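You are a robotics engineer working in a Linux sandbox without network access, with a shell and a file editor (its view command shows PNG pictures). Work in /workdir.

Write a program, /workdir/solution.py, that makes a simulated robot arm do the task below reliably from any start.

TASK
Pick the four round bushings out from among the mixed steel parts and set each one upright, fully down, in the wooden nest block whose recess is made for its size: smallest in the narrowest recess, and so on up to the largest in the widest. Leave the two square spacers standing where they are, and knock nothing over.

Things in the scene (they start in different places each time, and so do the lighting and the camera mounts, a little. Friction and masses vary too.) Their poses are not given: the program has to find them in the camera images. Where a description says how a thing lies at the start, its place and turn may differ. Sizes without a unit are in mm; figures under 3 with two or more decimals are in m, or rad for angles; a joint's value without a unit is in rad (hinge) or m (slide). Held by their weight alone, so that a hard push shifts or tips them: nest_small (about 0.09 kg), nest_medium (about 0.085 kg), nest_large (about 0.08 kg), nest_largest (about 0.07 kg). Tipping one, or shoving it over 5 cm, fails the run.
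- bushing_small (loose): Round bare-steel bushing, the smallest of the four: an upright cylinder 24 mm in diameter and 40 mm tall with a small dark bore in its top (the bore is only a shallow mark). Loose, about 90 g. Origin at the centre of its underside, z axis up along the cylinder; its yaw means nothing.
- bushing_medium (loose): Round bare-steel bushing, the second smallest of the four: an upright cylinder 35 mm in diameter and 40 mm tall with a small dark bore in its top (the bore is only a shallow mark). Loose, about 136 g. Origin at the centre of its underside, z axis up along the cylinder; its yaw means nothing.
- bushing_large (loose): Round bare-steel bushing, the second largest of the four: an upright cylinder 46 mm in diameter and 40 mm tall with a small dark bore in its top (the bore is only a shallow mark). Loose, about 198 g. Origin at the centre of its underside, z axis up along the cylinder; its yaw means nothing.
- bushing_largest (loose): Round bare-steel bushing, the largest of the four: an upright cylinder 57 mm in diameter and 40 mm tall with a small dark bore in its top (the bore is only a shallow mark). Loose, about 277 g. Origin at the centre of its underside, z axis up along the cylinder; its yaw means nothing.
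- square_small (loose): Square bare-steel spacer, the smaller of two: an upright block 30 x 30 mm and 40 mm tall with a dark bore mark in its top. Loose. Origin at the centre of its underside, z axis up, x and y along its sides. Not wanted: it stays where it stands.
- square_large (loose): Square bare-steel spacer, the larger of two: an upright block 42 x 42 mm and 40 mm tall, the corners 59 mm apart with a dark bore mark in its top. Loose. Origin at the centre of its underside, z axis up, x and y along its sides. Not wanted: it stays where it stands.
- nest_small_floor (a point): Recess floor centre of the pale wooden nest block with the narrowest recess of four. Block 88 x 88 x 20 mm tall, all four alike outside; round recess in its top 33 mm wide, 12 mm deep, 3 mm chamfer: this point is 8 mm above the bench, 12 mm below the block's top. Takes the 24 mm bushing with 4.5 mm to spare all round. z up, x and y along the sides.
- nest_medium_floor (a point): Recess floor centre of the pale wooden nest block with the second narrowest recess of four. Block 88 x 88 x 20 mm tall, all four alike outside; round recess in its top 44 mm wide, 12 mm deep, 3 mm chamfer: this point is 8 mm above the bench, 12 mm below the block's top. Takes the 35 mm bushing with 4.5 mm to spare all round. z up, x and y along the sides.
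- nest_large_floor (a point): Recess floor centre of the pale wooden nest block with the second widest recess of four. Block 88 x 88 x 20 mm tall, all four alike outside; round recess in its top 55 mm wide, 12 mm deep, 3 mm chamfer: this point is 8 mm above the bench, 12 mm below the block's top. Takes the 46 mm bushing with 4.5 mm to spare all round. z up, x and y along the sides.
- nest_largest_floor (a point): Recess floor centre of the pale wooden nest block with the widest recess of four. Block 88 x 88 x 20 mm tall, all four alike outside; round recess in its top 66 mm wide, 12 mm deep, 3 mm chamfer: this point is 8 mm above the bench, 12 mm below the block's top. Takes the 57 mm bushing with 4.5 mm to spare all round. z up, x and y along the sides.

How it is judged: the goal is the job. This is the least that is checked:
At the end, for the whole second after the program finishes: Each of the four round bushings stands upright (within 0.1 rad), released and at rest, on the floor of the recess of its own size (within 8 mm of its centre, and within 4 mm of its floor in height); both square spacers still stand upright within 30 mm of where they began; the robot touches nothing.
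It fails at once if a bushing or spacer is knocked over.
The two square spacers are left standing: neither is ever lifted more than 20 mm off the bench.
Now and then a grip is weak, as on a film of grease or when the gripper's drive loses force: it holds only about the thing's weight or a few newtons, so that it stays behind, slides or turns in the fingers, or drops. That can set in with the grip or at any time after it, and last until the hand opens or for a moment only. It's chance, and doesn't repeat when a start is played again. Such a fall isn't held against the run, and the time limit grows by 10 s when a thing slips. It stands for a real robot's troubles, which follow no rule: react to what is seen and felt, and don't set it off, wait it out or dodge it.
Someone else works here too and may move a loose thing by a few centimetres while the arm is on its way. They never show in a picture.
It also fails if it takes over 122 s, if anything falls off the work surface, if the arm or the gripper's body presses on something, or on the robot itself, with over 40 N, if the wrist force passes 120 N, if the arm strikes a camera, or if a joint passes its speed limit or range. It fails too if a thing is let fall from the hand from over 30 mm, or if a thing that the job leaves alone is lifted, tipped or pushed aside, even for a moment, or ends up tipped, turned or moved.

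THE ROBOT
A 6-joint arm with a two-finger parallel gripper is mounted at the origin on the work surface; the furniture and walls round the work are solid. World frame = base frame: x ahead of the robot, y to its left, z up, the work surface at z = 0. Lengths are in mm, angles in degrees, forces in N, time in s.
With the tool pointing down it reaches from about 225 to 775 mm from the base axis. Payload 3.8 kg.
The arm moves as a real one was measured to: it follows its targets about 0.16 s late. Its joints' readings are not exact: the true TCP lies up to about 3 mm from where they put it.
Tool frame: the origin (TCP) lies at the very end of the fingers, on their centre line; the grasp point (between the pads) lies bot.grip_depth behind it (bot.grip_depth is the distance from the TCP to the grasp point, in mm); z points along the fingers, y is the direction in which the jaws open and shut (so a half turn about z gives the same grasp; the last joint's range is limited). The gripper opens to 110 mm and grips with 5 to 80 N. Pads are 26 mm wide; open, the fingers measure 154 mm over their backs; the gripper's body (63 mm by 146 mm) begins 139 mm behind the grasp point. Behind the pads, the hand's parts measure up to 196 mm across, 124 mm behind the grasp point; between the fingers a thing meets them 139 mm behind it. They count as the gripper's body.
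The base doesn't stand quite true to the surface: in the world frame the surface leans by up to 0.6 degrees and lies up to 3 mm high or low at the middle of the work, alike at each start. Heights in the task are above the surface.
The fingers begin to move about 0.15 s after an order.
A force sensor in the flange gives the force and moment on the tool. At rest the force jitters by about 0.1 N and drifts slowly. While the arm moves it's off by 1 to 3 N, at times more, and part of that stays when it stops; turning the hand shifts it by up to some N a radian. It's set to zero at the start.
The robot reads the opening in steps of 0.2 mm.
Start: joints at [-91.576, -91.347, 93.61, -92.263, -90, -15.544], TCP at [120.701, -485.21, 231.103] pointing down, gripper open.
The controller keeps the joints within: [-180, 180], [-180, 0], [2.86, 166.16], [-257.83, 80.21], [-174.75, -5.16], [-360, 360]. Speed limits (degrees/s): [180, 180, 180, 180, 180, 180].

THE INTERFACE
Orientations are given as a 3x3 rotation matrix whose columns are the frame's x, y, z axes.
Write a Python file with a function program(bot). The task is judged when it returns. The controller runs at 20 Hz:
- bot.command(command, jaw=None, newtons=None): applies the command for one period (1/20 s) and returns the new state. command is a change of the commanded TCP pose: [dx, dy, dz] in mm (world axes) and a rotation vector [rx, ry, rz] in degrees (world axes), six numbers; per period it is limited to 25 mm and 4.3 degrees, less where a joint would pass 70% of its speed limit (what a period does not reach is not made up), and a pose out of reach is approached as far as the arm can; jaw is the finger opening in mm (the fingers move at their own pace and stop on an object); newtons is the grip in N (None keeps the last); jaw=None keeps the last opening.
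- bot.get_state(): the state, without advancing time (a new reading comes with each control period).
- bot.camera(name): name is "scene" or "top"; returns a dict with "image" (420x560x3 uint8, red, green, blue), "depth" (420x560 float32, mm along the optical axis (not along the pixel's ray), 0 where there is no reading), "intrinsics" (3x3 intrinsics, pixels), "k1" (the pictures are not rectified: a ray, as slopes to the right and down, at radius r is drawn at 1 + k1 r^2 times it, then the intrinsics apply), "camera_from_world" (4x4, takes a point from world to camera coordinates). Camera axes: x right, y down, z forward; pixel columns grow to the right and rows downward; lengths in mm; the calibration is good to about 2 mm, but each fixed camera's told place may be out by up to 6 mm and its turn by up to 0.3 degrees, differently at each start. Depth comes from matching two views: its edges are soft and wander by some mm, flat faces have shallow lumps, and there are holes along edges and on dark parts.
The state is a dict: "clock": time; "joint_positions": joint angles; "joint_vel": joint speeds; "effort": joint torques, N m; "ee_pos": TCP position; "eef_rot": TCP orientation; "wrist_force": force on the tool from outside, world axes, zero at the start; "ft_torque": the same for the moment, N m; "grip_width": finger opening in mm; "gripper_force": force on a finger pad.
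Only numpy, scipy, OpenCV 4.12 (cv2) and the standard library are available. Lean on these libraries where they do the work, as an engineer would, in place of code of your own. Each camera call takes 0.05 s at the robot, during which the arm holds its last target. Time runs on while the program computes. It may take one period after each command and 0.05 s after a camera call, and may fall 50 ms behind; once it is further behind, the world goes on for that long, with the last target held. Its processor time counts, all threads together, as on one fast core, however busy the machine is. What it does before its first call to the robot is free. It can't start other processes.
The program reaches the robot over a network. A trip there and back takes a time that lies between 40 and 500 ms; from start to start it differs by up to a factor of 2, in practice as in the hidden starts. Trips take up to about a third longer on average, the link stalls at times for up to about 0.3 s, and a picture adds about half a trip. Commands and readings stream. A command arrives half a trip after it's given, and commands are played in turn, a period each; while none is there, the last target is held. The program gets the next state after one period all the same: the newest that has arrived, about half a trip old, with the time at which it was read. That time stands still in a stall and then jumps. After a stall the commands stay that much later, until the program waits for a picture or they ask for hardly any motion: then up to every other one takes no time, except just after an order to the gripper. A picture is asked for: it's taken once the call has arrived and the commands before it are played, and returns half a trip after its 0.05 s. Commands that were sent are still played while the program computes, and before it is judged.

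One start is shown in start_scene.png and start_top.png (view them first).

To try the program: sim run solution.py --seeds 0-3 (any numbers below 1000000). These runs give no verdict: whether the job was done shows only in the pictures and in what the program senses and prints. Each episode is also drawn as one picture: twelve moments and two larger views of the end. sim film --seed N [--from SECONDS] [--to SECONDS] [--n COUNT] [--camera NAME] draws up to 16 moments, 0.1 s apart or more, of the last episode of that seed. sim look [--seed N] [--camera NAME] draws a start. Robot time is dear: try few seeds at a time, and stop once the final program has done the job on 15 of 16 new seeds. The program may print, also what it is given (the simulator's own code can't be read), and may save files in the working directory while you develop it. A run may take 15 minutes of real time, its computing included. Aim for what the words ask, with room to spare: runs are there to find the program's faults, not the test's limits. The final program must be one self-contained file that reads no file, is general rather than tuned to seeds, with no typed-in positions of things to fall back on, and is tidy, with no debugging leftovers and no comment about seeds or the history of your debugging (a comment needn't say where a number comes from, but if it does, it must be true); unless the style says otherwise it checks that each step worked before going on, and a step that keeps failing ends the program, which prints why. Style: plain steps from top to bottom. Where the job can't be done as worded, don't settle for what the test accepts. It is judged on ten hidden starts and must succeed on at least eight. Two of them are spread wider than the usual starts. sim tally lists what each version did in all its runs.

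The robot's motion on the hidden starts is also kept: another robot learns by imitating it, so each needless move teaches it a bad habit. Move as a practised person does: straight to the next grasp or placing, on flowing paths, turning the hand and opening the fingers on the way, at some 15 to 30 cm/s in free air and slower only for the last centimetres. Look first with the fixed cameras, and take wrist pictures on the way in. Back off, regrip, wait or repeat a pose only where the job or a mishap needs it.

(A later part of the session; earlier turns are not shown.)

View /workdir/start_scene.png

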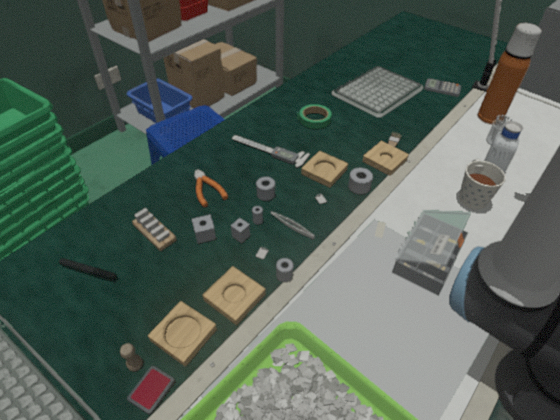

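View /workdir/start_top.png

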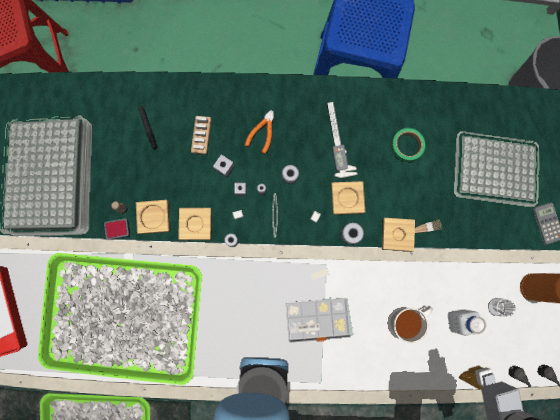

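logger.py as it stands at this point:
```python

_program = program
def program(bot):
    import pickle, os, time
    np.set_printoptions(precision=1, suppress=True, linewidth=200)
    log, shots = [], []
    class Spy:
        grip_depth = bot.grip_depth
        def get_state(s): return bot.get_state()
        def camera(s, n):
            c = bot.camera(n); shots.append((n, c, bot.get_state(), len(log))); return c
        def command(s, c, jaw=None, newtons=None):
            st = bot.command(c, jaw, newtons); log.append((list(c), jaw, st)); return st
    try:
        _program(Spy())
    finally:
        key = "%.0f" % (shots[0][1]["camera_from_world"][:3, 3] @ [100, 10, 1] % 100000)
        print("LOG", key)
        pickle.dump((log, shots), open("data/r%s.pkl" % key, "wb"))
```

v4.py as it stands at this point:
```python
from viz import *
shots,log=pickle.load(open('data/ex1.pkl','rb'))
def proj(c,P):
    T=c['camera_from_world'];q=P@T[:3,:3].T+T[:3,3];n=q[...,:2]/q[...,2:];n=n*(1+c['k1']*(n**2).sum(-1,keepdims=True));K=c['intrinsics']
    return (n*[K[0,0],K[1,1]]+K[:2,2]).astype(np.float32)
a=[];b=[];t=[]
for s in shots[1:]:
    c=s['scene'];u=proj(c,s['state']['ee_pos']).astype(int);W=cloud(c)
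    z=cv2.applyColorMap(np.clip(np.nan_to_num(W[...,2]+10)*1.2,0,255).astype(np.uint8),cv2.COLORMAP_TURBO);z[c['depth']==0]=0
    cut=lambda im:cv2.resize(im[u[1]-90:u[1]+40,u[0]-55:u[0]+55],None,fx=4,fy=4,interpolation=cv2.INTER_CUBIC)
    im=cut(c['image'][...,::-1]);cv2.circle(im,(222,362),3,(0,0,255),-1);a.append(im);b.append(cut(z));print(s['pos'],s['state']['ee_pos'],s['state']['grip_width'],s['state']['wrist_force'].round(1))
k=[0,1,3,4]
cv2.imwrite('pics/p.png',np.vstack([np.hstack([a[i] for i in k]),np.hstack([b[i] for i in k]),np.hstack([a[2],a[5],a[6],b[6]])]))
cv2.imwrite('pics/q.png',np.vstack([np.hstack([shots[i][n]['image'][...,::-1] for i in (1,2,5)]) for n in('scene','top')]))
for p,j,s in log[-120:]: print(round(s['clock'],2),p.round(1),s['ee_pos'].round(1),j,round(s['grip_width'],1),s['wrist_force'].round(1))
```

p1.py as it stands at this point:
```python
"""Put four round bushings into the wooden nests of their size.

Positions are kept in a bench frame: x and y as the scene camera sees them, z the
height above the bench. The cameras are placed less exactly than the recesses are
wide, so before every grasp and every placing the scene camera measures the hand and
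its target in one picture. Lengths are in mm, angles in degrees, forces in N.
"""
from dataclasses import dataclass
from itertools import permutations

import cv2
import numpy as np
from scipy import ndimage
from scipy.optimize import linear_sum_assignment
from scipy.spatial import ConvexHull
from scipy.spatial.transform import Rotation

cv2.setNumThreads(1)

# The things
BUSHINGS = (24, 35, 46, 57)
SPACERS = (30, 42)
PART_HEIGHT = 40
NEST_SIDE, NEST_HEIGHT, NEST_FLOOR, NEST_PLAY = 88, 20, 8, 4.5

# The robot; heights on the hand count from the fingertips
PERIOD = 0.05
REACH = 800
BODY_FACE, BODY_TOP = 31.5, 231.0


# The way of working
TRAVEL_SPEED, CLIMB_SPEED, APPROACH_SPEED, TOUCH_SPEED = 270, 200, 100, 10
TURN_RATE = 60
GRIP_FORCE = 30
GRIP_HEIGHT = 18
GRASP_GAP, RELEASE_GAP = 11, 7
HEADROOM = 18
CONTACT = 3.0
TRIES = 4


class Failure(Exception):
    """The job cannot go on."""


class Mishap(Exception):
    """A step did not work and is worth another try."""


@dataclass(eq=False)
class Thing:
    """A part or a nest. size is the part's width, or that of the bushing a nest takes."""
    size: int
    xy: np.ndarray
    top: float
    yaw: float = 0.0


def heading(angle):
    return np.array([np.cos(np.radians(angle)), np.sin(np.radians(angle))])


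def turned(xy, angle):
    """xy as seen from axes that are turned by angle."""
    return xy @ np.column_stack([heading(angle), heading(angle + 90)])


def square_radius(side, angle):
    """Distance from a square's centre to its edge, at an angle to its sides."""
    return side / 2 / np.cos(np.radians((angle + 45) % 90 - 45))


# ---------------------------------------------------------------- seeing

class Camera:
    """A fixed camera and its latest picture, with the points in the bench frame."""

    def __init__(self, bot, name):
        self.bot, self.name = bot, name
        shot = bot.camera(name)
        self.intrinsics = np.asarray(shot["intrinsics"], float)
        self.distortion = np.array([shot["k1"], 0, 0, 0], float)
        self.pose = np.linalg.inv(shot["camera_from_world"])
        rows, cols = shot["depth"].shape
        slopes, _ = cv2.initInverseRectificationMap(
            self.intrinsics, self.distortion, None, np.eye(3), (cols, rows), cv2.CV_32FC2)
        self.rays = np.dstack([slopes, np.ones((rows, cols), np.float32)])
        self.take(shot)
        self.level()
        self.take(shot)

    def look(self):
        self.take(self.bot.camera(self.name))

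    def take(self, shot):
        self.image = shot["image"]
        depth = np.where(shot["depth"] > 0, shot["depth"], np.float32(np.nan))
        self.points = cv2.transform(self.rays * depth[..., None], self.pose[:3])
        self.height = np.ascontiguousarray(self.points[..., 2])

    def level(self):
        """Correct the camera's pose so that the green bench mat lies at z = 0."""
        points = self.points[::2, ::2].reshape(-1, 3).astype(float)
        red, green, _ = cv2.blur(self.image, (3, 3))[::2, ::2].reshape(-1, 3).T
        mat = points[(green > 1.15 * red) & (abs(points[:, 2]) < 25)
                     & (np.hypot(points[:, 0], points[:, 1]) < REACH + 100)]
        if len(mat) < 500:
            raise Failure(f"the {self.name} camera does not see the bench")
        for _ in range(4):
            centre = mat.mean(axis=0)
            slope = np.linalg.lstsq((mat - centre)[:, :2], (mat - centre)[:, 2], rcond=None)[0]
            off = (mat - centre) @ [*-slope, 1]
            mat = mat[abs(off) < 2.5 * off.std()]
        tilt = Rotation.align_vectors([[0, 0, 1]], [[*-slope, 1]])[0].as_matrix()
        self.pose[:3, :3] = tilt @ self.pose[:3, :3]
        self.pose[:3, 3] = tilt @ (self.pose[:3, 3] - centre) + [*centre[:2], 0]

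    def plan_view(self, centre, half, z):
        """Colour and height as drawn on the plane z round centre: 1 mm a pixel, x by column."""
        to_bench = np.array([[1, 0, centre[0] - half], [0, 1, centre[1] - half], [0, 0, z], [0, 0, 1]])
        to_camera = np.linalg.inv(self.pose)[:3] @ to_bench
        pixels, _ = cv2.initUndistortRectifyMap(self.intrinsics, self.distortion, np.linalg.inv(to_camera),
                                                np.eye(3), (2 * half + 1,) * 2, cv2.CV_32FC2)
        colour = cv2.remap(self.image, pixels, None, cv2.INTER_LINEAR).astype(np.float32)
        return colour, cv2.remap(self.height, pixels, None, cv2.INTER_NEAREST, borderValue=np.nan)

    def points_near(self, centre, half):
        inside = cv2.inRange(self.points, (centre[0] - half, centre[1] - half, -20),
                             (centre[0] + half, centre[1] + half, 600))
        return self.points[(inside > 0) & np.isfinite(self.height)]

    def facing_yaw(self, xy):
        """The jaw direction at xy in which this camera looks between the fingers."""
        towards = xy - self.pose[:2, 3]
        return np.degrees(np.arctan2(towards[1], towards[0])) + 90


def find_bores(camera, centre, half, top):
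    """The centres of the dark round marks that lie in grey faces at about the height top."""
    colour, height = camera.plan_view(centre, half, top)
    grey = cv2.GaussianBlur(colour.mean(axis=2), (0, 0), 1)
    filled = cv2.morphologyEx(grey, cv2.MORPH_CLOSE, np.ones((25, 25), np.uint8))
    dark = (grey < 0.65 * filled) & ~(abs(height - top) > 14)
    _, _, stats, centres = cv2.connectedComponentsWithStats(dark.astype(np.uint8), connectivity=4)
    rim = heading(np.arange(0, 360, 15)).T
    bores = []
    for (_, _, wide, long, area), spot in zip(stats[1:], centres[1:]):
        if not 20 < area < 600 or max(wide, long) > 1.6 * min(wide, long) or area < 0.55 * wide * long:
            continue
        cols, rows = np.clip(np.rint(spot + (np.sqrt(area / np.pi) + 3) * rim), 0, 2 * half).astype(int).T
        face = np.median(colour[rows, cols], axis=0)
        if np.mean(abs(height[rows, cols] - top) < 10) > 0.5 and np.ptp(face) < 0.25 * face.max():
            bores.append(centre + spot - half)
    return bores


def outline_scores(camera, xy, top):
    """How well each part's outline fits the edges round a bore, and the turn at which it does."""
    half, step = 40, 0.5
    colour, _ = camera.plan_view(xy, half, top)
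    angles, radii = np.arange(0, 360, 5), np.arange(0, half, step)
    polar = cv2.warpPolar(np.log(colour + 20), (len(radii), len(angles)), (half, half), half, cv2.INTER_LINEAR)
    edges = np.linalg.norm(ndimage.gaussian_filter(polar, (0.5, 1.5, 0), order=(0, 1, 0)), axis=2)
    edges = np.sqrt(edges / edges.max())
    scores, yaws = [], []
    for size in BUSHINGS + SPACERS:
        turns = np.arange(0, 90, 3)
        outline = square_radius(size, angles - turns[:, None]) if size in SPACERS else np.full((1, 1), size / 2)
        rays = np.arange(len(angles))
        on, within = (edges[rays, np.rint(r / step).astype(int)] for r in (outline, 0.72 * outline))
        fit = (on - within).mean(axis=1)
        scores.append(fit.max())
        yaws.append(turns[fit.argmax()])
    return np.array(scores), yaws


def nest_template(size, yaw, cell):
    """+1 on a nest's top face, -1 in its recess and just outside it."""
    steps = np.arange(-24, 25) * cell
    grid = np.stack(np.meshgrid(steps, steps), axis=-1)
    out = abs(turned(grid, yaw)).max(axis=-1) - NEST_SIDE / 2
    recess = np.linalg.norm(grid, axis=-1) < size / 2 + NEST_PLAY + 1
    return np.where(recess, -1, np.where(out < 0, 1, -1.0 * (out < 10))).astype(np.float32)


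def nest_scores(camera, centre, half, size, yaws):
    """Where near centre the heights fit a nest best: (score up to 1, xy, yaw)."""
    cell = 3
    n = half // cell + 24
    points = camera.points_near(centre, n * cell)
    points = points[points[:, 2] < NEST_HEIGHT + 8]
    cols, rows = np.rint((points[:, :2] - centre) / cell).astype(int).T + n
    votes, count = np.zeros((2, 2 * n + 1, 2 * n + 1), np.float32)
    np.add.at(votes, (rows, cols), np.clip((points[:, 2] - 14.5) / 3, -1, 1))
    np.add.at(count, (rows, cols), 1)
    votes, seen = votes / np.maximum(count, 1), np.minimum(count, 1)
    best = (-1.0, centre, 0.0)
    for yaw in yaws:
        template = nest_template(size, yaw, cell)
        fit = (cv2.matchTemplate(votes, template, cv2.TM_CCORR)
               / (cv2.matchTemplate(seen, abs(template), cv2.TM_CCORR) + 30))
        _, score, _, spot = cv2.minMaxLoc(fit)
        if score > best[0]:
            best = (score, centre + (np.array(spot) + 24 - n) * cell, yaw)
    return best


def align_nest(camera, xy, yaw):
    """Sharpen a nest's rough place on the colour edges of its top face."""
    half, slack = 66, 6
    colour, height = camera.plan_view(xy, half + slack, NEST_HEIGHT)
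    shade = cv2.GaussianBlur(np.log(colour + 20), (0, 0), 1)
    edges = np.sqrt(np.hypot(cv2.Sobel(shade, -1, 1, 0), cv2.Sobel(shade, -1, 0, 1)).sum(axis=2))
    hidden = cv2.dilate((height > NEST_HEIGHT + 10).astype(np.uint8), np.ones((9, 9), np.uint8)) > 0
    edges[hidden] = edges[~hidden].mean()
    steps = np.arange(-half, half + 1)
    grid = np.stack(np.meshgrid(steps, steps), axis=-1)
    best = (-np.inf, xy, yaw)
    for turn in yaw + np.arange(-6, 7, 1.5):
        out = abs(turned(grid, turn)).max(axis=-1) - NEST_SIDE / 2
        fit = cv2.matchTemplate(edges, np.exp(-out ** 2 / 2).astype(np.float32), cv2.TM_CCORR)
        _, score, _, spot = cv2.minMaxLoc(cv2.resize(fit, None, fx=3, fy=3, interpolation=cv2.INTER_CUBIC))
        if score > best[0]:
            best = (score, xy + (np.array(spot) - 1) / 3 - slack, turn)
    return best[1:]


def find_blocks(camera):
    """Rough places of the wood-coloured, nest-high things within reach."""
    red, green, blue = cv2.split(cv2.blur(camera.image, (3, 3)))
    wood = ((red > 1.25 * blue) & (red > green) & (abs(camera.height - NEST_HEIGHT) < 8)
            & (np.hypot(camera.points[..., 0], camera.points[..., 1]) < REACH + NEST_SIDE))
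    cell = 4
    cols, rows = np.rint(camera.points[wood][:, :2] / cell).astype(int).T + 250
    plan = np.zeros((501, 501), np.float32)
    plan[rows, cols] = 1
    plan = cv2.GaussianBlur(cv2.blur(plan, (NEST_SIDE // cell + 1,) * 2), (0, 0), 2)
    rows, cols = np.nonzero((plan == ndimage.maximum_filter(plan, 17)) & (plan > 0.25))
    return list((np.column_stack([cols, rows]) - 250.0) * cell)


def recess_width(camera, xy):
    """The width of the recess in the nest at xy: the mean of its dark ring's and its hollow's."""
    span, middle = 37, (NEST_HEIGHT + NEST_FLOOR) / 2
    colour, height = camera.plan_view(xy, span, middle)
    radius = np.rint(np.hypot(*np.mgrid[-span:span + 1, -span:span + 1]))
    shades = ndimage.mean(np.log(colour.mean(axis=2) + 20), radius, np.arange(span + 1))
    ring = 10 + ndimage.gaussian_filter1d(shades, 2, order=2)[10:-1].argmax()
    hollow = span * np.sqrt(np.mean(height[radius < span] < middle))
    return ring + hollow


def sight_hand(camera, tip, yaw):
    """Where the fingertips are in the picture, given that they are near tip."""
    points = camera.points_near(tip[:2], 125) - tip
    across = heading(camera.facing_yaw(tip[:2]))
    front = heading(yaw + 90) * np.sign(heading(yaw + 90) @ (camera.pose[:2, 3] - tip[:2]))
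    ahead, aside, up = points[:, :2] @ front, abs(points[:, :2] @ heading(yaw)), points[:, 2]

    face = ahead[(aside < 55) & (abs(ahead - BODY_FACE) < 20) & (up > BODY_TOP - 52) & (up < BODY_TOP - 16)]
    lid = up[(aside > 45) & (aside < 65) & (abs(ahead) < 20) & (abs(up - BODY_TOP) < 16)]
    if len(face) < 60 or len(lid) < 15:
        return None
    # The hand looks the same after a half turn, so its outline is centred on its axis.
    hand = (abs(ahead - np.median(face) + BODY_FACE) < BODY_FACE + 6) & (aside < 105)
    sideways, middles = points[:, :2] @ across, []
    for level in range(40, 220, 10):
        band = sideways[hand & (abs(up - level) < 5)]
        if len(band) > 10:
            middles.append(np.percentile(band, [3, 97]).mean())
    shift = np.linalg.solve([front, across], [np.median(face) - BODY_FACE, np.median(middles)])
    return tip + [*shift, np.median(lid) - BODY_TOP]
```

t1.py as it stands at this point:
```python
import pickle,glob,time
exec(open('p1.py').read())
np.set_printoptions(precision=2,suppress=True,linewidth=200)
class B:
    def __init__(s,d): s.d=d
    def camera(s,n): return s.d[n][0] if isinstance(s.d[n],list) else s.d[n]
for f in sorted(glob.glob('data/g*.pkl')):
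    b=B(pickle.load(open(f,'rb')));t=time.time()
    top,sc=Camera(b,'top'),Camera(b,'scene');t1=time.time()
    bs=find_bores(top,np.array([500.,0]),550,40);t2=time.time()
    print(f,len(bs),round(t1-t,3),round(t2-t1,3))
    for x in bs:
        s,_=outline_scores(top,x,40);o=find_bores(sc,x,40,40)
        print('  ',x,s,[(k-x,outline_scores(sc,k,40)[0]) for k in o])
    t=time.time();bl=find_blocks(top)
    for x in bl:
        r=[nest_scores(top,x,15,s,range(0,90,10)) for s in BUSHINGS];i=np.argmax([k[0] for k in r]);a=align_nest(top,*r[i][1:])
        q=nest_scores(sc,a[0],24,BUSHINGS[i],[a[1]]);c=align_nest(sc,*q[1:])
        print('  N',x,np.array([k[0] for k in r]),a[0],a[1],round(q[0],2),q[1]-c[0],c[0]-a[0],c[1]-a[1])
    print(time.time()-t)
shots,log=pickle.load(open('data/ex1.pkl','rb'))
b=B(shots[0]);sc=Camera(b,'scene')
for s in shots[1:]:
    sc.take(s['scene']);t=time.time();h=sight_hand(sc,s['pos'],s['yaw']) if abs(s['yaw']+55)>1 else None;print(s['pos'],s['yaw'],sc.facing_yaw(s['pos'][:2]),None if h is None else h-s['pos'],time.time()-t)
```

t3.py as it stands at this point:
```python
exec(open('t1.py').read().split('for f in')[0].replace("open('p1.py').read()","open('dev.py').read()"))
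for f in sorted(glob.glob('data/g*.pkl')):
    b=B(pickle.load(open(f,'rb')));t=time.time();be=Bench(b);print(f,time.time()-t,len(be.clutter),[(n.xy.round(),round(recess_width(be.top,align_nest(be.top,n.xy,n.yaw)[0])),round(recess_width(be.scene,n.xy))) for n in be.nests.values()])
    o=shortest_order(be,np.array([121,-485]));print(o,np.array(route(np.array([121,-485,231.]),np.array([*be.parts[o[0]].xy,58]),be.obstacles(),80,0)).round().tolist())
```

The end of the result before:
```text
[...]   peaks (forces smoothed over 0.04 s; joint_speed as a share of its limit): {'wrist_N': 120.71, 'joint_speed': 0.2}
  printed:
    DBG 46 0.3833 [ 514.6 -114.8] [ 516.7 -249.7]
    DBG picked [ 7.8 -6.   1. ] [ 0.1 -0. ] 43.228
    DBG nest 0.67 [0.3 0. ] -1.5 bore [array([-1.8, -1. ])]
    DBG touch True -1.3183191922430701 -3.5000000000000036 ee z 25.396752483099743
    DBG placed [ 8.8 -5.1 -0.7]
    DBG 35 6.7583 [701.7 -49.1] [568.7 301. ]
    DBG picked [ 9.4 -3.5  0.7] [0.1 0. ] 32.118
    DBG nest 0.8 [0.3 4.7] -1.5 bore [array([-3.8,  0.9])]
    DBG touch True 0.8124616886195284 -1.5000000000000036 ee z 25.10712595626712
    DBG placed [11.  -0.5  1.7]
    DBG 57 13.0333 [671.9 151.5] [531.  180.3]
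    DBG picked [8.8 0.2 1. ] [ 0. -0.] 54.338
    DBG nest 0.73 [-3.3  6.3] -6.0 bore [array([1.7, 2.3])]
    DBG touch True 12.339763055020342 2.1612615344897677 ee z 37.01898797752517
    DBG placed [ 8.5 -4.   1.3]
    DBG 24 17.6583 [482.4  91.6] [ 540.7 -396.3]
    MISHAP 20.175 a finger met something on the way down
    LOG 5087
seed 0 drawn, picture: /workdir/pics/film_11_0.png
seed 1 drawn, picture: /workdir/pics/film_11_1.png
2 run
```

```bash
cd /workdir; cat > show.py <<'E'
import sys,pickle,numpy as np,cv2
np.set_printoptions(precision=1,suppress=True,linewidth=200)
log,shots=pickle.load(open('data/r%s.pkl'%sys.argv[1],'rb'))
def proj(c,P):
    T=c['camera_from_world'];q=P@T[:3,:3].T+T[:3,3];n=q[...,:2]/q[...,2:];n=n*(1+c['k1']*(n**2).sum(-1,keepdims=True));K=c['intrinsics']
    return (n*[K[0,0],K[1,1]]+K[:2,2])
if len(sys.argv)>2:
    p=np.array([120.7,-485.2,231.1])
    for c,j,s in log:
        p=p+c[:3]
        if float(sys.argv[2])<=s['clock']<=float(sys.argv[3]): print('%.2f'%s['clock'],p,s['ee_pos'],j,'w%.1f gf%.1f'%(s['grip_width'],s['gripper_force']),s['wrist_force'],(s['ft_torque']*1000).round())
else:
    a=[]
    for n,c,s,k in shots[2:]:
        u=proj(c,s['ee_pos']).astype(int);im=cv2.getRectSubPix(c['image'][...,::-1].copy(),(110,110),(float(u[0]),float(u[1])));im=cv2.resize(im,None,fx=4,fy=4,interpolation=cv2.INTER_CUBIC)
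        im=cv2.convertScaleAbs(im,alpha=1.3);cv2.putText(im,'%.2f'%s['clock'],(5,20),0,.7,(255,255,255),2);a.append(im)
    while len(a)%4:a.append(a[0]*0)
    cv2.imwrite('pics/p.png',np.vstack([np.hstack(a[i:i+4]) for i in range(0,len(a),4)]))
E
python3 show.py 5087; python3 show.py 5087 2.5 7.2; python3 show.py 5087 19.2 21
```

View /workdir/pics/p.png

View /workdir/pics/film_11_1.png

```text
2.53 [ 482.1 -137.9   70.9] [ 443.7 -175.8   88.7] 68 w68.1 gf0.0 [-0.5  0.7  0.2] [-7. -2.  6.]
2.58 [ 490.6 -129.7   67. ] [ 452.9 -167.    84.5] 68 w68.1 gf0.0 [ 0.2  0.6 -0. ] [-5. -0.  2.]
2.63 [ 497.8 -122.8   63.7] [ 462.2 -158.1   80.3] 68 w68.1 gf0.0 [-0.   0.1  0.5] [  3. -13.  -4.]
2.68 [ 503.5 -117.4   61.2] [ 471.2 -149.3   76.2] 68 w68.1 gf0.0 [ 0.2 -0.5  0.6] [ 35. -24.  -6.]
2.73 [ 507.2 -113.7   59.4] [ 479.9 -140.9   72.2] 68 w68.1 gf0.0 [-0.1  0.1  0.3] [ 64. -71.   7.]
2.78 [ 509.3 -111.7   58.5] [ 487.8 -133.1   68.5] 68 w68.1 gf0.0 [0.6 1.1 0.8] [ 106. -124.    3.]
2.83 [ 510.2 -110.9   58.1] [ 494.6 -126.4   65.3] 68 w68.1 gf0.0 [ 0.7  1.  -0.1] [ 134. -142.    8.]
2.88 [ 510.4 -110.7   58. ] [ 500.1 -121.    62.8] 68 w68.1 gf0.0 [ 0.1  1.  -0.1] [ 153. -160.   10.]
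2.93 [ 510.4 -110.7   58. ] [ 504.  -117.    60.9] 68 w68.1 gf0.0 [0.2 0.8 0.4] [ 149. -125.   -2.]
2.98 [ 510.4 -110.7   58. ] [ 506.6 -114.3   59.6] None w68.1 gf0.0 [ 0.1  0.6 -0.4] [ 110. -112.   -5.]
3.17 [ 510.3 -110.6   57.6] [ 510.  -111.    58.1] None w68.1 gf0.0 [ 0.1  0.2 -0. ] [  9. -23.   7.]
3.23 [ 509.7 -110.4   56. ] [ 510.2 -110.9   58.1] None w68.1 gf0.0 [0.2 0.  0.1] [  8. -16.  -1.]
3.27 [ 508.8 -109.9   52.9] [ 510.2 -110.8   58. ] None w68.1 gf0.0 [0.2 0.  0.2] [-4. -9.  7.]
3.33 [ 507.8 -109.4   48.5] [ 510.2 -110.7   57.6] None w68.1 gf0.0 [-0.1  0.1  0.7] [ -8. -22. -13.]
3.38 [ 507.2 -109.    43.6] [ 510.  -110.6   56.5] None w68.1 gf0.0 [-0.1  0.2  0.8] [  1. -22.  -4.]
3.42 [ 506.9 -108.9   38.7] [ 509.4 -110.3   54.4] None w68.1 gf0.0 [0.6 0.7 1. ] [ -7. -28.   4.]
3.48 [ 506.9 -108.9   33.7] [ 508.8 -109.9   51.4] None w68.1 gf0.0 [0.7 0.4 1. ] [ 9. -7. -9.]
3.52 [ 506.9 -108.9   28.7] [ 508.2 -109.6   47.5] None w68.1 gf0.0 [-0.1  0.5  0.5] [10. 32. -3.]
3.58 [ 506.9 -108.9   24. ] [ 507.7 -109.3   43.1] None w68.1 gf0.0 [0.3 0.3 0.4] [ 31.  11. -11.]
3.62 [ 506.9 -108.9   20.2] [ 507.4 -109.2   38.5] None w68.1 gf0.0 [ 0.4  0.  -0.3] [  2.  24. -21.]
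3.67 [ 506.9 -108.9   18. ] [ 507.2 -109.1   33.7] None w68.1 gf0.0 [-0.2  0.2 -0.2] [0. 8. 3.]
3.73 [ 506.9 -108.9   17.2] [ 507.  -109.    29.1] None w68.1 gf0.0 [ 0.7  0.7 -0.5] [  8. -14.   4.]
3.77 [ 506.9 -108.9   17. ] [ 506.9 -108.9   25.1] None w68.1 gf0.0 [ 0.2  0.5 -0.4] [ 3. -4. 14.]
3.83 [ 506.9 -108.9   17. ] [ 506.8 -108.9   22. ] 0 w68.1 gf0.0 [ 0.3  0.3 -0.9] [  8.  -3. -13.]
3.88 [ 506.9 -108.9   17. ] [ 506.8 -108.9   19.9] 0 w68.1 gf0.0 [ 0.   0.6 -0.2] [ 2. -8. -4.]
3.92 [ 506.9 -108.9   17. ] [ 506.8 -108.9   18.5] 0 w68.1 gf0.0 [0.3 0.1 0.2] [  9.  -6. -12.]
3.98 [ 506.9 -108.9   17. ] [ 506.8 -108.9   17.8] 0 w68.1 gf0.0 [-0.1  0.3  0.2] [-8. -2. -5.]
4.03 [ 506.9 -108.9   17. ] [ 506.8 -108.9   17.5] 0 w59.0 gf0.0 [-0.6  0.1  0.2] [-4. -6. 14.]
4.08 [ 506.9 -108.9   17. ] [ 506.9 -108.9   17.3] 0 w43.2 gf33.9 [-3.4 -0.7  1.1] [-252.  760.    5.]
4.12 [ 506.9 -108.9   17. ] [ 506.9 -108.9   17.2] 0 w43.2 gf30.0 [-1.   1.3  3.3] [224. 410.  -8.]
4.17 [ 506.9 -109.1   17.2] [ 506.9 -108.9   17.2] None w43.2 gf30.0 [-1.1  1.5  3.8] [258. 493. -25.]
4.22 [ 506.9 -110.    18. ] [ 506.9 -108.9   17.2] None w43.2 gf30.0 [-1.2  1.6  3.9] [272. 536.  -6.]
4.28 [ 506.9 -112.2   20. ] [ 506.9 -108.9   17.2] None w43.2 gf30.0 [-1.1  1.7  3. ] [306. 433. -16.]
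4.33 [ 507.  -116.2   23.6] [ 506.9 -109.    17.3] None w43.2 gf30.0 [ 0.2  2.  -0.8] [394. -52.   0.]
4.38 [ 507.1 -122.3   28.8] [ 506.7 -109.6   17.7] None w43.2 gf30.0 [ 0.   1.1 -2.4] [85. 16. -6.]
4.42 [ 507.2 -130.4   35.2] [ 506.6 -110.9   18.8] None w43.2 gf30.0 [ 0.   0.4 -2.5] [145.   6.   3.]
4.47 [ 507.3 -140.2   41.7] [ 506.6 -113.5   21. ] None w43.2 gf30.0 [ 0.   1.3 -3. ] [209.  17.  -2.]
4.53 [ 507.5 -151.3   47.3] [ 506.7 -117.6   24.6] None w43.2 gf30.0 [ 0.9  2.2 -3.2] [228.  24.  -3.]
4.58 [ 507.7 -163.3   51.3] [ 506.9 -123.5   29.3] None w43.2 gf30.0 [ 0.9  1.7 -2. ] [235.  15. -17.]
4.62 [ 507.9 -175.9   53.6] [ 507.2 -131.2   34.7] None w43.2 gf30.0 [ 1.2  1.4 -2.2] [207.  20.   1.]
4.67 [ 508.  -189.    54.7] [ 507.6 -140.4   40.1] None w43.2 gf30.0 [ 0.4  0.6 -2.1] [163.   3.  -7.]
4.72 [ 508.2 -202.1   55. ] [ 507.9 -150.8   44.9] None w43.2 gf30.0 [ 0.4  1.  -1.1] [145.  18.  -1.]
4.78 [ 508.4 -214.5   55. ] [ 508.2 -162.2   48.6] None w43.2 gf30.0 [ 0.4  1.  -1. ] [113.   7.  -8.]
4.83 [ 508.6 -225.1   55. ] [ 508.4 -174.3   51.2] None w43.2 gf30.0 [ 0.2  1.5 -1.5] [ 70.  -5. -11.]
4.88 [ 508.7 -233.4   55. ] [ 508.6 -186.7   52.9] None w43.2 gf30.0 [ 0.6  0.6 -1.1] [ 1. -2. -2.]
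4.92 [ 508.8 -238.9   55. ] [ 508.7 -199.    53.9] None w43.2 gf30.0 [-0.1  0.2 -2.3] [-82.  -6.  -1.]
4.97 [ 508.8 -242.    55. ] [ 508.8 -210.4   54.4] None w43.2 gf30.0 [-0.2 -0.6 -1.3] [-173.   -8.    4.]
5.03 [ 508.8 -243.3   55. ] [ 508.8 -220.4   54.6] None w43.2 gf30.0 [-0.  -0.9 -2. ] [-251.   -1.   -4.]
5.08 [ 508.8 -243.7   55. ] [ 508.8 -228.4   54.7] None w43.2 gf30.0 [-0.4 -0.8 -2. ] [-271.   12.    2.]
5.12 [ 508.8 -243.7   55. ] [ 508.8 -234.3   54.8] None w43.2 gf30.0 [ 0.5 -1.  -1.5] [-248.    2.    1.]
5.17 [ 508.8 -243.7   55. ] [ 508.7 -238.3   54.8] None w43.2 gf30.0 [-0.2 -0.7 -1.9] [-197.    1.   -9.]
5.36 [ 508.8 -243.7   54.8] [ 508.7 -243.    54.8] None w43.2 gf30.0 [ 0.   0.5 -1.9] [-20.   9. -15.]
5.41 [ 508.7 -243.8   53.6] [ 508.7 -243.3   54.8] None w43.2 gf30.0 [-0.   0.3 -1.8] [-3.  8. -2.]
5.46 [ 508.4 -244.    51.2] [ 508.7 -243.4   54.8] None w43.2 gf30.0 [ 0.   0.4 -1.7] [17.  5. -0.]
5.51 [ 508.2 -244.3   47.3] [ 508.7 -243.5   54.6] None w43.2 gf30.0 [ 0.   0.5 -1.4] [17. -4. -0.]
5.56 [ 508.  -244.5   42.6] [ 508.7 -243.7   53.9] None w43.2 gf30.0 [ 0.5  0.5 -1.1] [21.  6. -5.]
5.61 [ 507.9 -244.6   37.8] [ 508.6 -243.9   52.5] None w43.2 gf30.0 [-0.2  0.7 -1.2] [14. -3. -2.]
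5.66 [ 507.8 -244.6   33.7] [ 508.4 -244.    49.9] None w43.2 gf30.0 [ 0.   0.5 -0.9] [10. -8.  1.]
5.71 [ 507.8 -244.6   30.8] [ 508.3 -244.2   46.6] None w43.2 gf30.0 [-0.  -0.1 -1.9] [ 3.  5. -6.]
5.76 [ 507.8 -244.6   29.3] [ 508.1 -244.4   42.7] None w43.2 gf30.0 [ 0.   0.3 -1.7] [ 7.  3. -7.]
5.81 [ 507.8 -244.6   28.8] [ 507.9 -244.4   38.7] None w43.2 gf30.0 [-0.3 -0.1 -2.3] [ 3. 15.  2.]
5.86 [ 507.8 -244.6   28.7] [ 507.8 -244.4   35.2] None w43.2 gf30.0 [ 0.1 -0.2 -2.3] [ 5.  9. -4.]
5.91 [ 507.8 -244.6   28.2] [ 507.7 -244.4   32.6] None w43.2 gf30.0 [-0.2  0.8 -2.4] [15.  5.  6.]
5.96 [ 507.8 -244.6   27.7] [ 507.6 -244.4   30.8] None w43.2 gf30.0 [-0.4  0.2 -2.3] [31. 10. -1.]
6.01 [ 507.8 -244.6   27.2] [ 507.6 -244.4   29.7] None w43.2 gf30.0 [-0.3  0.2 -1.9] [23.  6.  2.]
6.06 [ 507.8 -244.6   26.7] [ 507.7 -244.5   28.9] None w43.2 gf30.0 [ 0.3 -0.  -1.7] [22. -2. -2.]
6.11 [ 507.8 -244.6   26.2] [ 507.7 -244.5   28.3] None w43.2 gf30.0 [-0.1  0.5 -1.7] [20.  5.  1.]
6.16 [ 507.8 -244.6   25.7] [ 507.7 -244.5   27.7] None w43.2 gf30.0 [ 0.1  0.3 -1.9] [ 8. 11.  6.]
6.21 [ 507.8 -244.6   25.2] [ 507.7 -244.5   27.2] None w43.2 gf30.0 [-0.3  0.3 -1.4] [21.  8.  7.]
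6.26 [ 507.8 -244.6   24.7] [ 507.7 -244.5   26.7] None w43.2 gf30.0 [-0.4  0.6 -1.6] [10. 10.  4.]
6.31 [ 507.8 -244.6   24.2] [ 507.7 -244.5   26.2] None w43.2 gf30.0 [-0.2  0.2 -1.6] [17. 12.  4.]
6.36 [ 507.8 -244.6   23.7] [ 507.7 -244.5   25.6] None w43.2 gf30.0 [-0.3  0.4 -1.8] [19.  3.  5.]
6.41 [ 507.8 -244.6   23.2] [ 507.8 -244.6   25.4] None w43.2 gf30.0 [-2.1  1.7  8.4] [426. 683.  -0.]
6.46 [ 507.8 -244.6   25.4] [ 508.1 -244.8   25.3] None w43.2 gf30.0 [-3.   2.6 13.5] [611. 989.  -8.]
6.51 [ 507.8 -244.6   25.4] [ 508.3 -245.    25.2] 60 w43.2 gf30.0 [-3.   2.9 18.7] [ 781. 1306.   -9.]
6.56 [ 507.8 -244.6   25.4] [ 508.3 -245.    25.3] 60 w43.2 gf30.0 [-2.   2.2 14.4] [555. 941.   1.]
6.61 [ 507.8 -244.6   25.4] [ 508.3 -245.    25.4] 60 w43.2 gf30.0 [0.6 0.2 5.8] [-90.   2.   2.]
6.66 [ 507.8 -244.6   25.4] [ 508.2 -244.9   25.5] 60 w43.2 gf30.0 [ 1.1 -0.4  2.7] [-229. -275.    2.]
6.71 [ 507.8 -244.6   25.4] [ 508.1 -244.8   25.4] 60 w49.9 gf0.0 [-0.4  0.3  0.6] [22. 30.  5.]
6.76 [ 507.8 -244.6   25.4] [ 507.9 -244.7   25.3] 60 w56.6 gf0.0 [0.1 0.2 0.3] [ 4.  0. -1.]
6.81 [ 507.8 -244.6   25.6] [ 507.9 -244.6   25.3] None w58.8 gf0.0 [0.4 0.4 0.1] [-6. -6. -0.]
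6.86 [ 507.8 -244.6   26.5] [ 507.8 -244.6   25.4] None w59.6 gf0.0 [0.3 0.5 0.3] [  8.  -2. -11.]
6.91 [ 507.8 -244.6   28.7] [ 507.8 -244.6   25.4] None w59.8 gf0.0 [0.2 0.2 0.3] [-2. -3. -7.]
6.96 [ 507.8 -244.6   32.7] [ 507.8 -244.6   25.6] None w60.0 gf0.0 [0.2 0.5 0.2] [ 7. 12.  0.]
7.01 [ 508.  -244.4   38.5] [ 507.8 -244.6   26.1] None w60.0 gf0.0 [ 0.3 -0.1 -0.2] [-11.   2.  -2.]
7.06 [ 508.7 -243.7   45.5] [ 507.7 -244.5   27.5] None w60.0 gf0.0 [ 0.3 -0.1 -1. ] [-10.  -3.  -8.]
7.11 [ 510.6 -241.7   52.6] [ 507.7 -244.5   30. ] None w60.0 gf0.0 [-0.3  0.9 -0.9] [-13.  12.   4.]
7.16 [ 514.  -237.9   58.7] [ 507.8 -244.3   33.9] None w60.0 gf0.0 [-0.6  0.7 -1.7] [-48.  46.  10.]
19.24 [492.5 137.   62.1] [478.5 105.7  59.2] 46 w46.1 gf0.0 [1.5 1.  0.1] [-171.   84.  -33.]
19.29 [495.3 143.3  61.1] [481.4 112.   60.4] 46 w46.1 gf0.0 [ 1.7  1.5 -0.7] [-126.   45.  -40.]
19.34 [497.1 147.2  59.7] [484.9 119.3  61.3] 46 w46.1 gf0.0 [ 1.5  2.  -0. ] [-32.  -8. -49.]
19.39 [498.  149.2  58.5] [488.4 126.9  61.6] 46 w46.1 gf0.0 [2.3 1.2 0.1] [ 61. -54. -43.]
19.44 [498.3 149.9  57.7] [491.5 133.9  61.4] 46 w46.1 gf0.0 [2.3 2.3 0.4] [136. -78. -35.]
19.49 [498.4 150.1  57.4] [493.9 139.6  60.7] 46 w46.1 gf0.0 [2.  2.8 0.6] [177. -66. -40.]
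19.54 [498.4 150.1  57.3] [495.7 143.7  59.8] 46 w46.1 gf0.0 [ 1.8  2.3 -0.1] [152. -65. -39.]
19.59 [498.4 150.1  57.3] [496.8 146.4  58.9] None w46.1 gf0.0 [ 1.6  2.4 -0.1] [129. -41. -45.]
19.77 [498.4 150.1  56.9] [498.1 149.7  57.5] None w46.1 gf0.0 [ 1.6  1.7 -0.4] [ 19. -19. -29.]
19.82 [498.7 150.1  55.3] [498.2 149.9  57.4] None w46.1 gf0.0 [ 1.5  1.6 -0. ] [ 11.  -0. -33.]
19.88 [499.1 150.2  52. ] [498.3 150.   57.3] None w46.1 gf0.0 [ 1.7  1.7 -0. ] [  1.  -4. -31.]
19.93 [499.6 150.2  47.4] [498.4 150.   57. ] None w46.1 gf0.0 [ 1.4  1.7 -0. ] [  7.   7. -39.]
19.98 [499.8 150.3  42.4] [498.7 150.1  56. ] None w46.1 gf0.0 [1.3 1.7 0.8] [  0.   1. -27.]
20.02 [499.9 150.3  37.5] [499.  150.1  54.1] None w46.1 gf0.0 [1.4 2.3 0.8] [  6.   8. -36.]
20.07 [499.9 150.3  32.5] [499.3 150.2  50.9] None w46.1 gf0.0 [1.2 2.1 0.9] [ -2.   6. -39.]
20.12 [499.9 150.3  27.5] [499.7 150.2  47.3] None w46.1 gf14.0 [-4.6  3.  27.8] [-284. 2435. -131.]
20.18 [499.7 150.2  39.5] [501.  150.2  44.7] None w46.1 gf39.5 [-17.5   1.9  79.6] [-1514.  7513.  -328.]
20.23 [499.7 150.2  39.6] [503.  150.   42.7] None w46.3 gf63.9 [-27.1   1.4 127.8] [-2651. 11386.  -472.]
```

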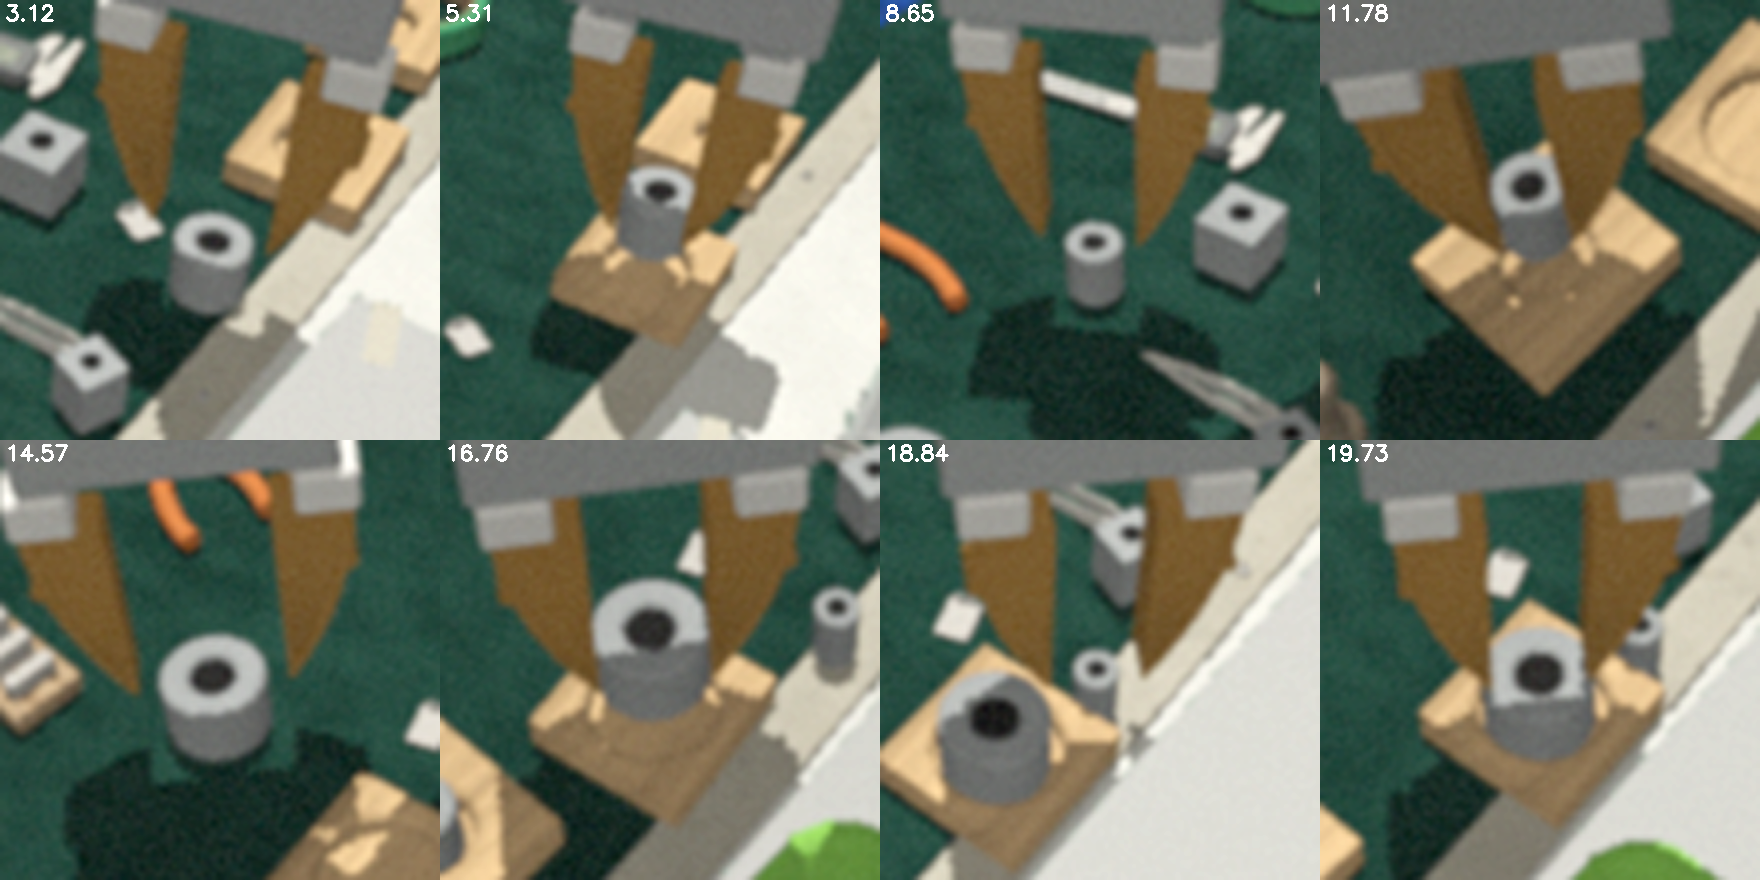

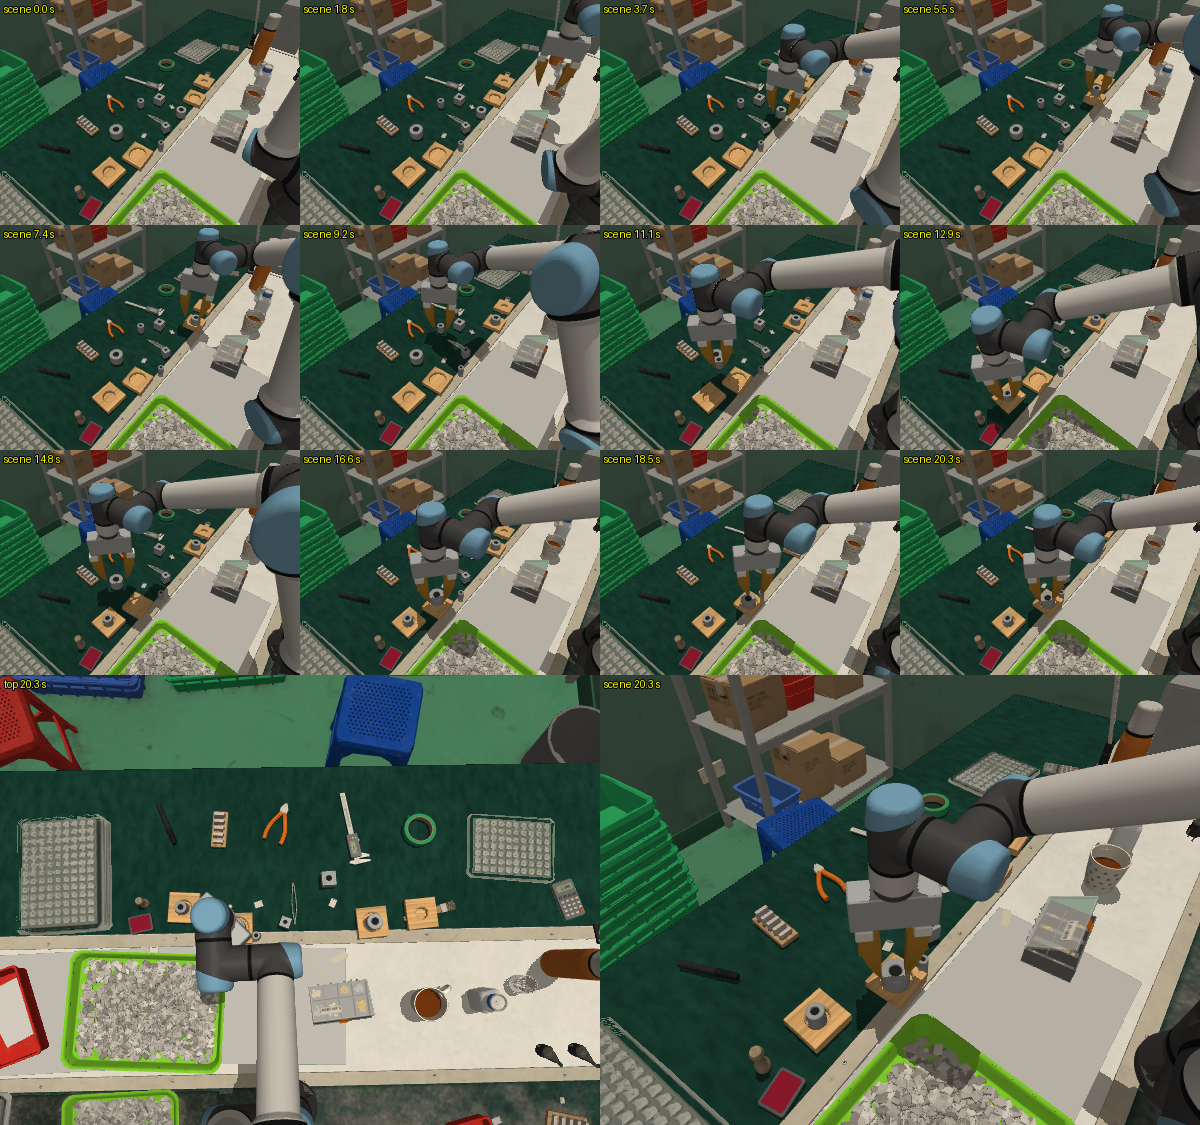

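```bash
cd /workdir; python3 - <<'E'
s=open('p1.py').read()
a=s.index("def align_nest");b=s.index("def find_blocks(")
s=s[:a]+'''def align_nest(camera, xy, yaw):
    """Sharpen a nest's rough place and turn on the colour edges of its top and its silhouette."""
    half, slack = 90, 6
    colour, height = camera.plan_view(xy, half + slack, NEST_HEIGHT)
    shade = cv2.GaussianBlur(np.log(colour + 20), (0, 0), 1)
    edges = np.hypot(cv2.Sobel(shade, -1, 1, 0), cv2.Sobel(shade, -1, 0, 1)).sum(axis=2) ** 0.7
    hidden = cv2.dilate((height > NEST_HEIGHT + 10).astype(np.uint8), np.ones((9, 9), np.uint8)) > 0
    edges[hidden] = edges[~hidden].mean()
    eye = camera.pose[:3, 3] - [*xy, 0]
    best = (-np.inf, xy, yaw)
    for turn in yaw + np.arange(-6, 7, 1.5):
        top = NEST_SIDE / np.sqrt(2) * heading(turn + np.arange(45, 360, 90)).T
        foot = top + (eye[:2] - top) * NEST_HEIGHT / eye[2]
        outline = np.zeros((2 * half + 1,) * 2, np.uint8)
        for corners in (top, np.vstack([top, foot])):
            hull = cv2.convexHull(np.rint(16 * (corners + half)).astype(np.int32))
            cv2.polylines(outline, [hull], True, 255, 1, cv2.LINE_AA, shift=4)
        fit = cv2.matchTemplate(edges, np.float32(outline / outline.sum()), cv2.TM_CCORR)
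        _, score, _, spot = cv2.minMaxLoc(cv2.resize(fit, None, fx=3, fy=3, interpolation=cv2.INTER_CUBIC))
        if score > best[0]:
            best = (score, xy + (np.array(spot) - 1) / 3 - slack, turn)
    return best[1:]


'''+s[b:]
s=s.replace("bores.append(centre + spot - half)","bores.append(centre + spot - half); DBG.append((2*np.sqrt(area/np.pi),np.nanmedian(height[rows,cols])-top))")
open('p1.py','w').write(s+"\nDBG=[]\n")
E
cat p1.py p2.py logger.py > dev.py
cat > t5.py <<'E'
exec(open('t1.py').read().split('for f in')[0].replace("open('p1.py').read()","open('dev.py').read()"))
R={}
for f in sorted(glob.glob('data/g*.pkl')):
    b=B(pickle.load(open(f,'rb')));be=Bench(b)
    for cam in (be.top,be.scene):
        for p in be.parts.values():
            DBG.clear();k=find_bores(cam,p.xy,30,40);R.setdefault((cam.name,p.size),[]).append(DBG[0])
    print([ (align_nest(be.top,n.xy,n.yaw)[0]-n.xy) for n in be.nests.values()])
for k,v in sorted(R.items()): print(k,np.array(v).T.round(1).tolist())
for f in sorted(glob.glob('data/r*.pkl')):
    log,shots=pickle.load(open(f,'rb'));be=Bench(B({'top':shots[0][1],'scene':shots[1][1]}))
    for n,c,s,k in shots[2:]:
        if n!='scene':continue
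        be.scene.take(c)
        for ne in be.nests.values():
            if np.linalg.norm(ne.xy-s['ee_pos'][:2])<25:
                t=time.time();q=nest_scores(be.scene,ne.xy,60,ne.size,ne.yaw+np.array([0,-10,10]));t1=time.time();a=align_nest(be.scene,*q[1:]);print(f,s['clock'],q[0],q[1]-ne.xy,q[2]-ne.yaw,a[0]-ne.xy,a[1]-ne.yaw,t1-t,time.time()-t1)
E
python3 t5.py;  python3 show.py 5087 17.0 17.8
```

```text
[array([0.33, 0.  ]), array([0.33, 1.67]), array([-0.33, -0.33]), array([0.67, 2.  ])]
17.01 [519.9 187.9  45.9] [521.9 180.9  53.9] None w54.3 gf30.0 [ 2.2  1.7 -2.7] [-70. -23. -63.]
17.06 [519.4 189.6  41.7] [521.5 182.1  52.8] None w54.3 gf30.0 [ 2.1  1.7 -2.5] [-69. -15. -43.]
17.11 [519.2 190.4  37.2] [521.1 183.8  50.9] None w54.3 gf30.0 [ 2.   2.2 -2.4] [-21.  -0. -41.]
17.16 [519.1 190.6  32.9] [520.5 185.7  48.1] None w54.3 gf30.0 [ 2.1  2.8 -2.3] [ 49.  26. -47.]
17.21 [519.1 190.6  29.6] [520.  187.4  44.8] None w54.3 gf30.0 [ 1.5  3.3 -3. ] [ 88.   9. -51.]
17.26 [519.1 190.6  27.6] [519.6 188.7  40.9] None w54.3 gf30.0 [ 1.5  2.  -3.1] [ 99.  22. -45.]
17.31 [519.1 190.6  26.8] [519.3 189.6  37. ] None w54.3 gf30.0 [ 2.5 -0.3  3.7] [-733. -178.  -57.]
17.36 [519.3 189.6  37. ] [520.2 189.7  34.5] None w54.3 gf30.0 [ 2.5 -3.4 20.9] [-1362.   -83.   -77.]
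17.41 [519.3 189.6  37. ] [520.9 189.9  32.7] 71 w54.3 gf30.0 [ 3.7 -2.9 20.5] [-1152.  -797.  -122.]
17.46 [519.3 189.6  37. ] [520.8 189.9  32.6] 71 w54.3 gf30.0 [ 5.2  1.2 12.9] [   39. -1030.  -143.]
17.51 [519.3 189.6  37. ] [520.1 190.1  33.9] 71 w54.3 gf30.0 [2.8 3.  0.1] [ 366. -280.  -60.]
17.56 [519.3 189.6  37. ] [519.4 189.8  34.8] 71 w54.3 gf30.0 [ 1.5  2.6 -3.5] [-32.  69. -51.]
17.61 [519.3 189.6  37. ] [519.2 189.7  35.7] 71 w62.6 gf0.0 [1.6 2.7 0.2] [  5.  -7. -54.]
17.66 [519.3 189.6  37. ] [519.3 189.7  36.3] 71 w68.1 gf0.0 [ 1.6  2.6 -0.4] [ -7. -13. -49.]
17.71 [519.3 189.6  37.2] [519.3 189.6  36.7] None w69.9 gf0.0 [ 1.8  2.8 -0.6] [ -8.  -7. -59.]
17.76 [519.3 189.6  38.1] [519.3 189.6  36.8] None w70.7 gf0.0 [ 1.9  3.  -0.4] [ -5.  -8. -48.]
Traceback (most recent call last):
  File "/workdir/t5.py", line 7, in <module>
    DBG.clear();k=find_bores(cam,p.xy,30,40);R.setdefault((cam.name,p.size),[]).append(DBG[0])
                                                                                       ~~~^^^
IndexError: list index out of range
```

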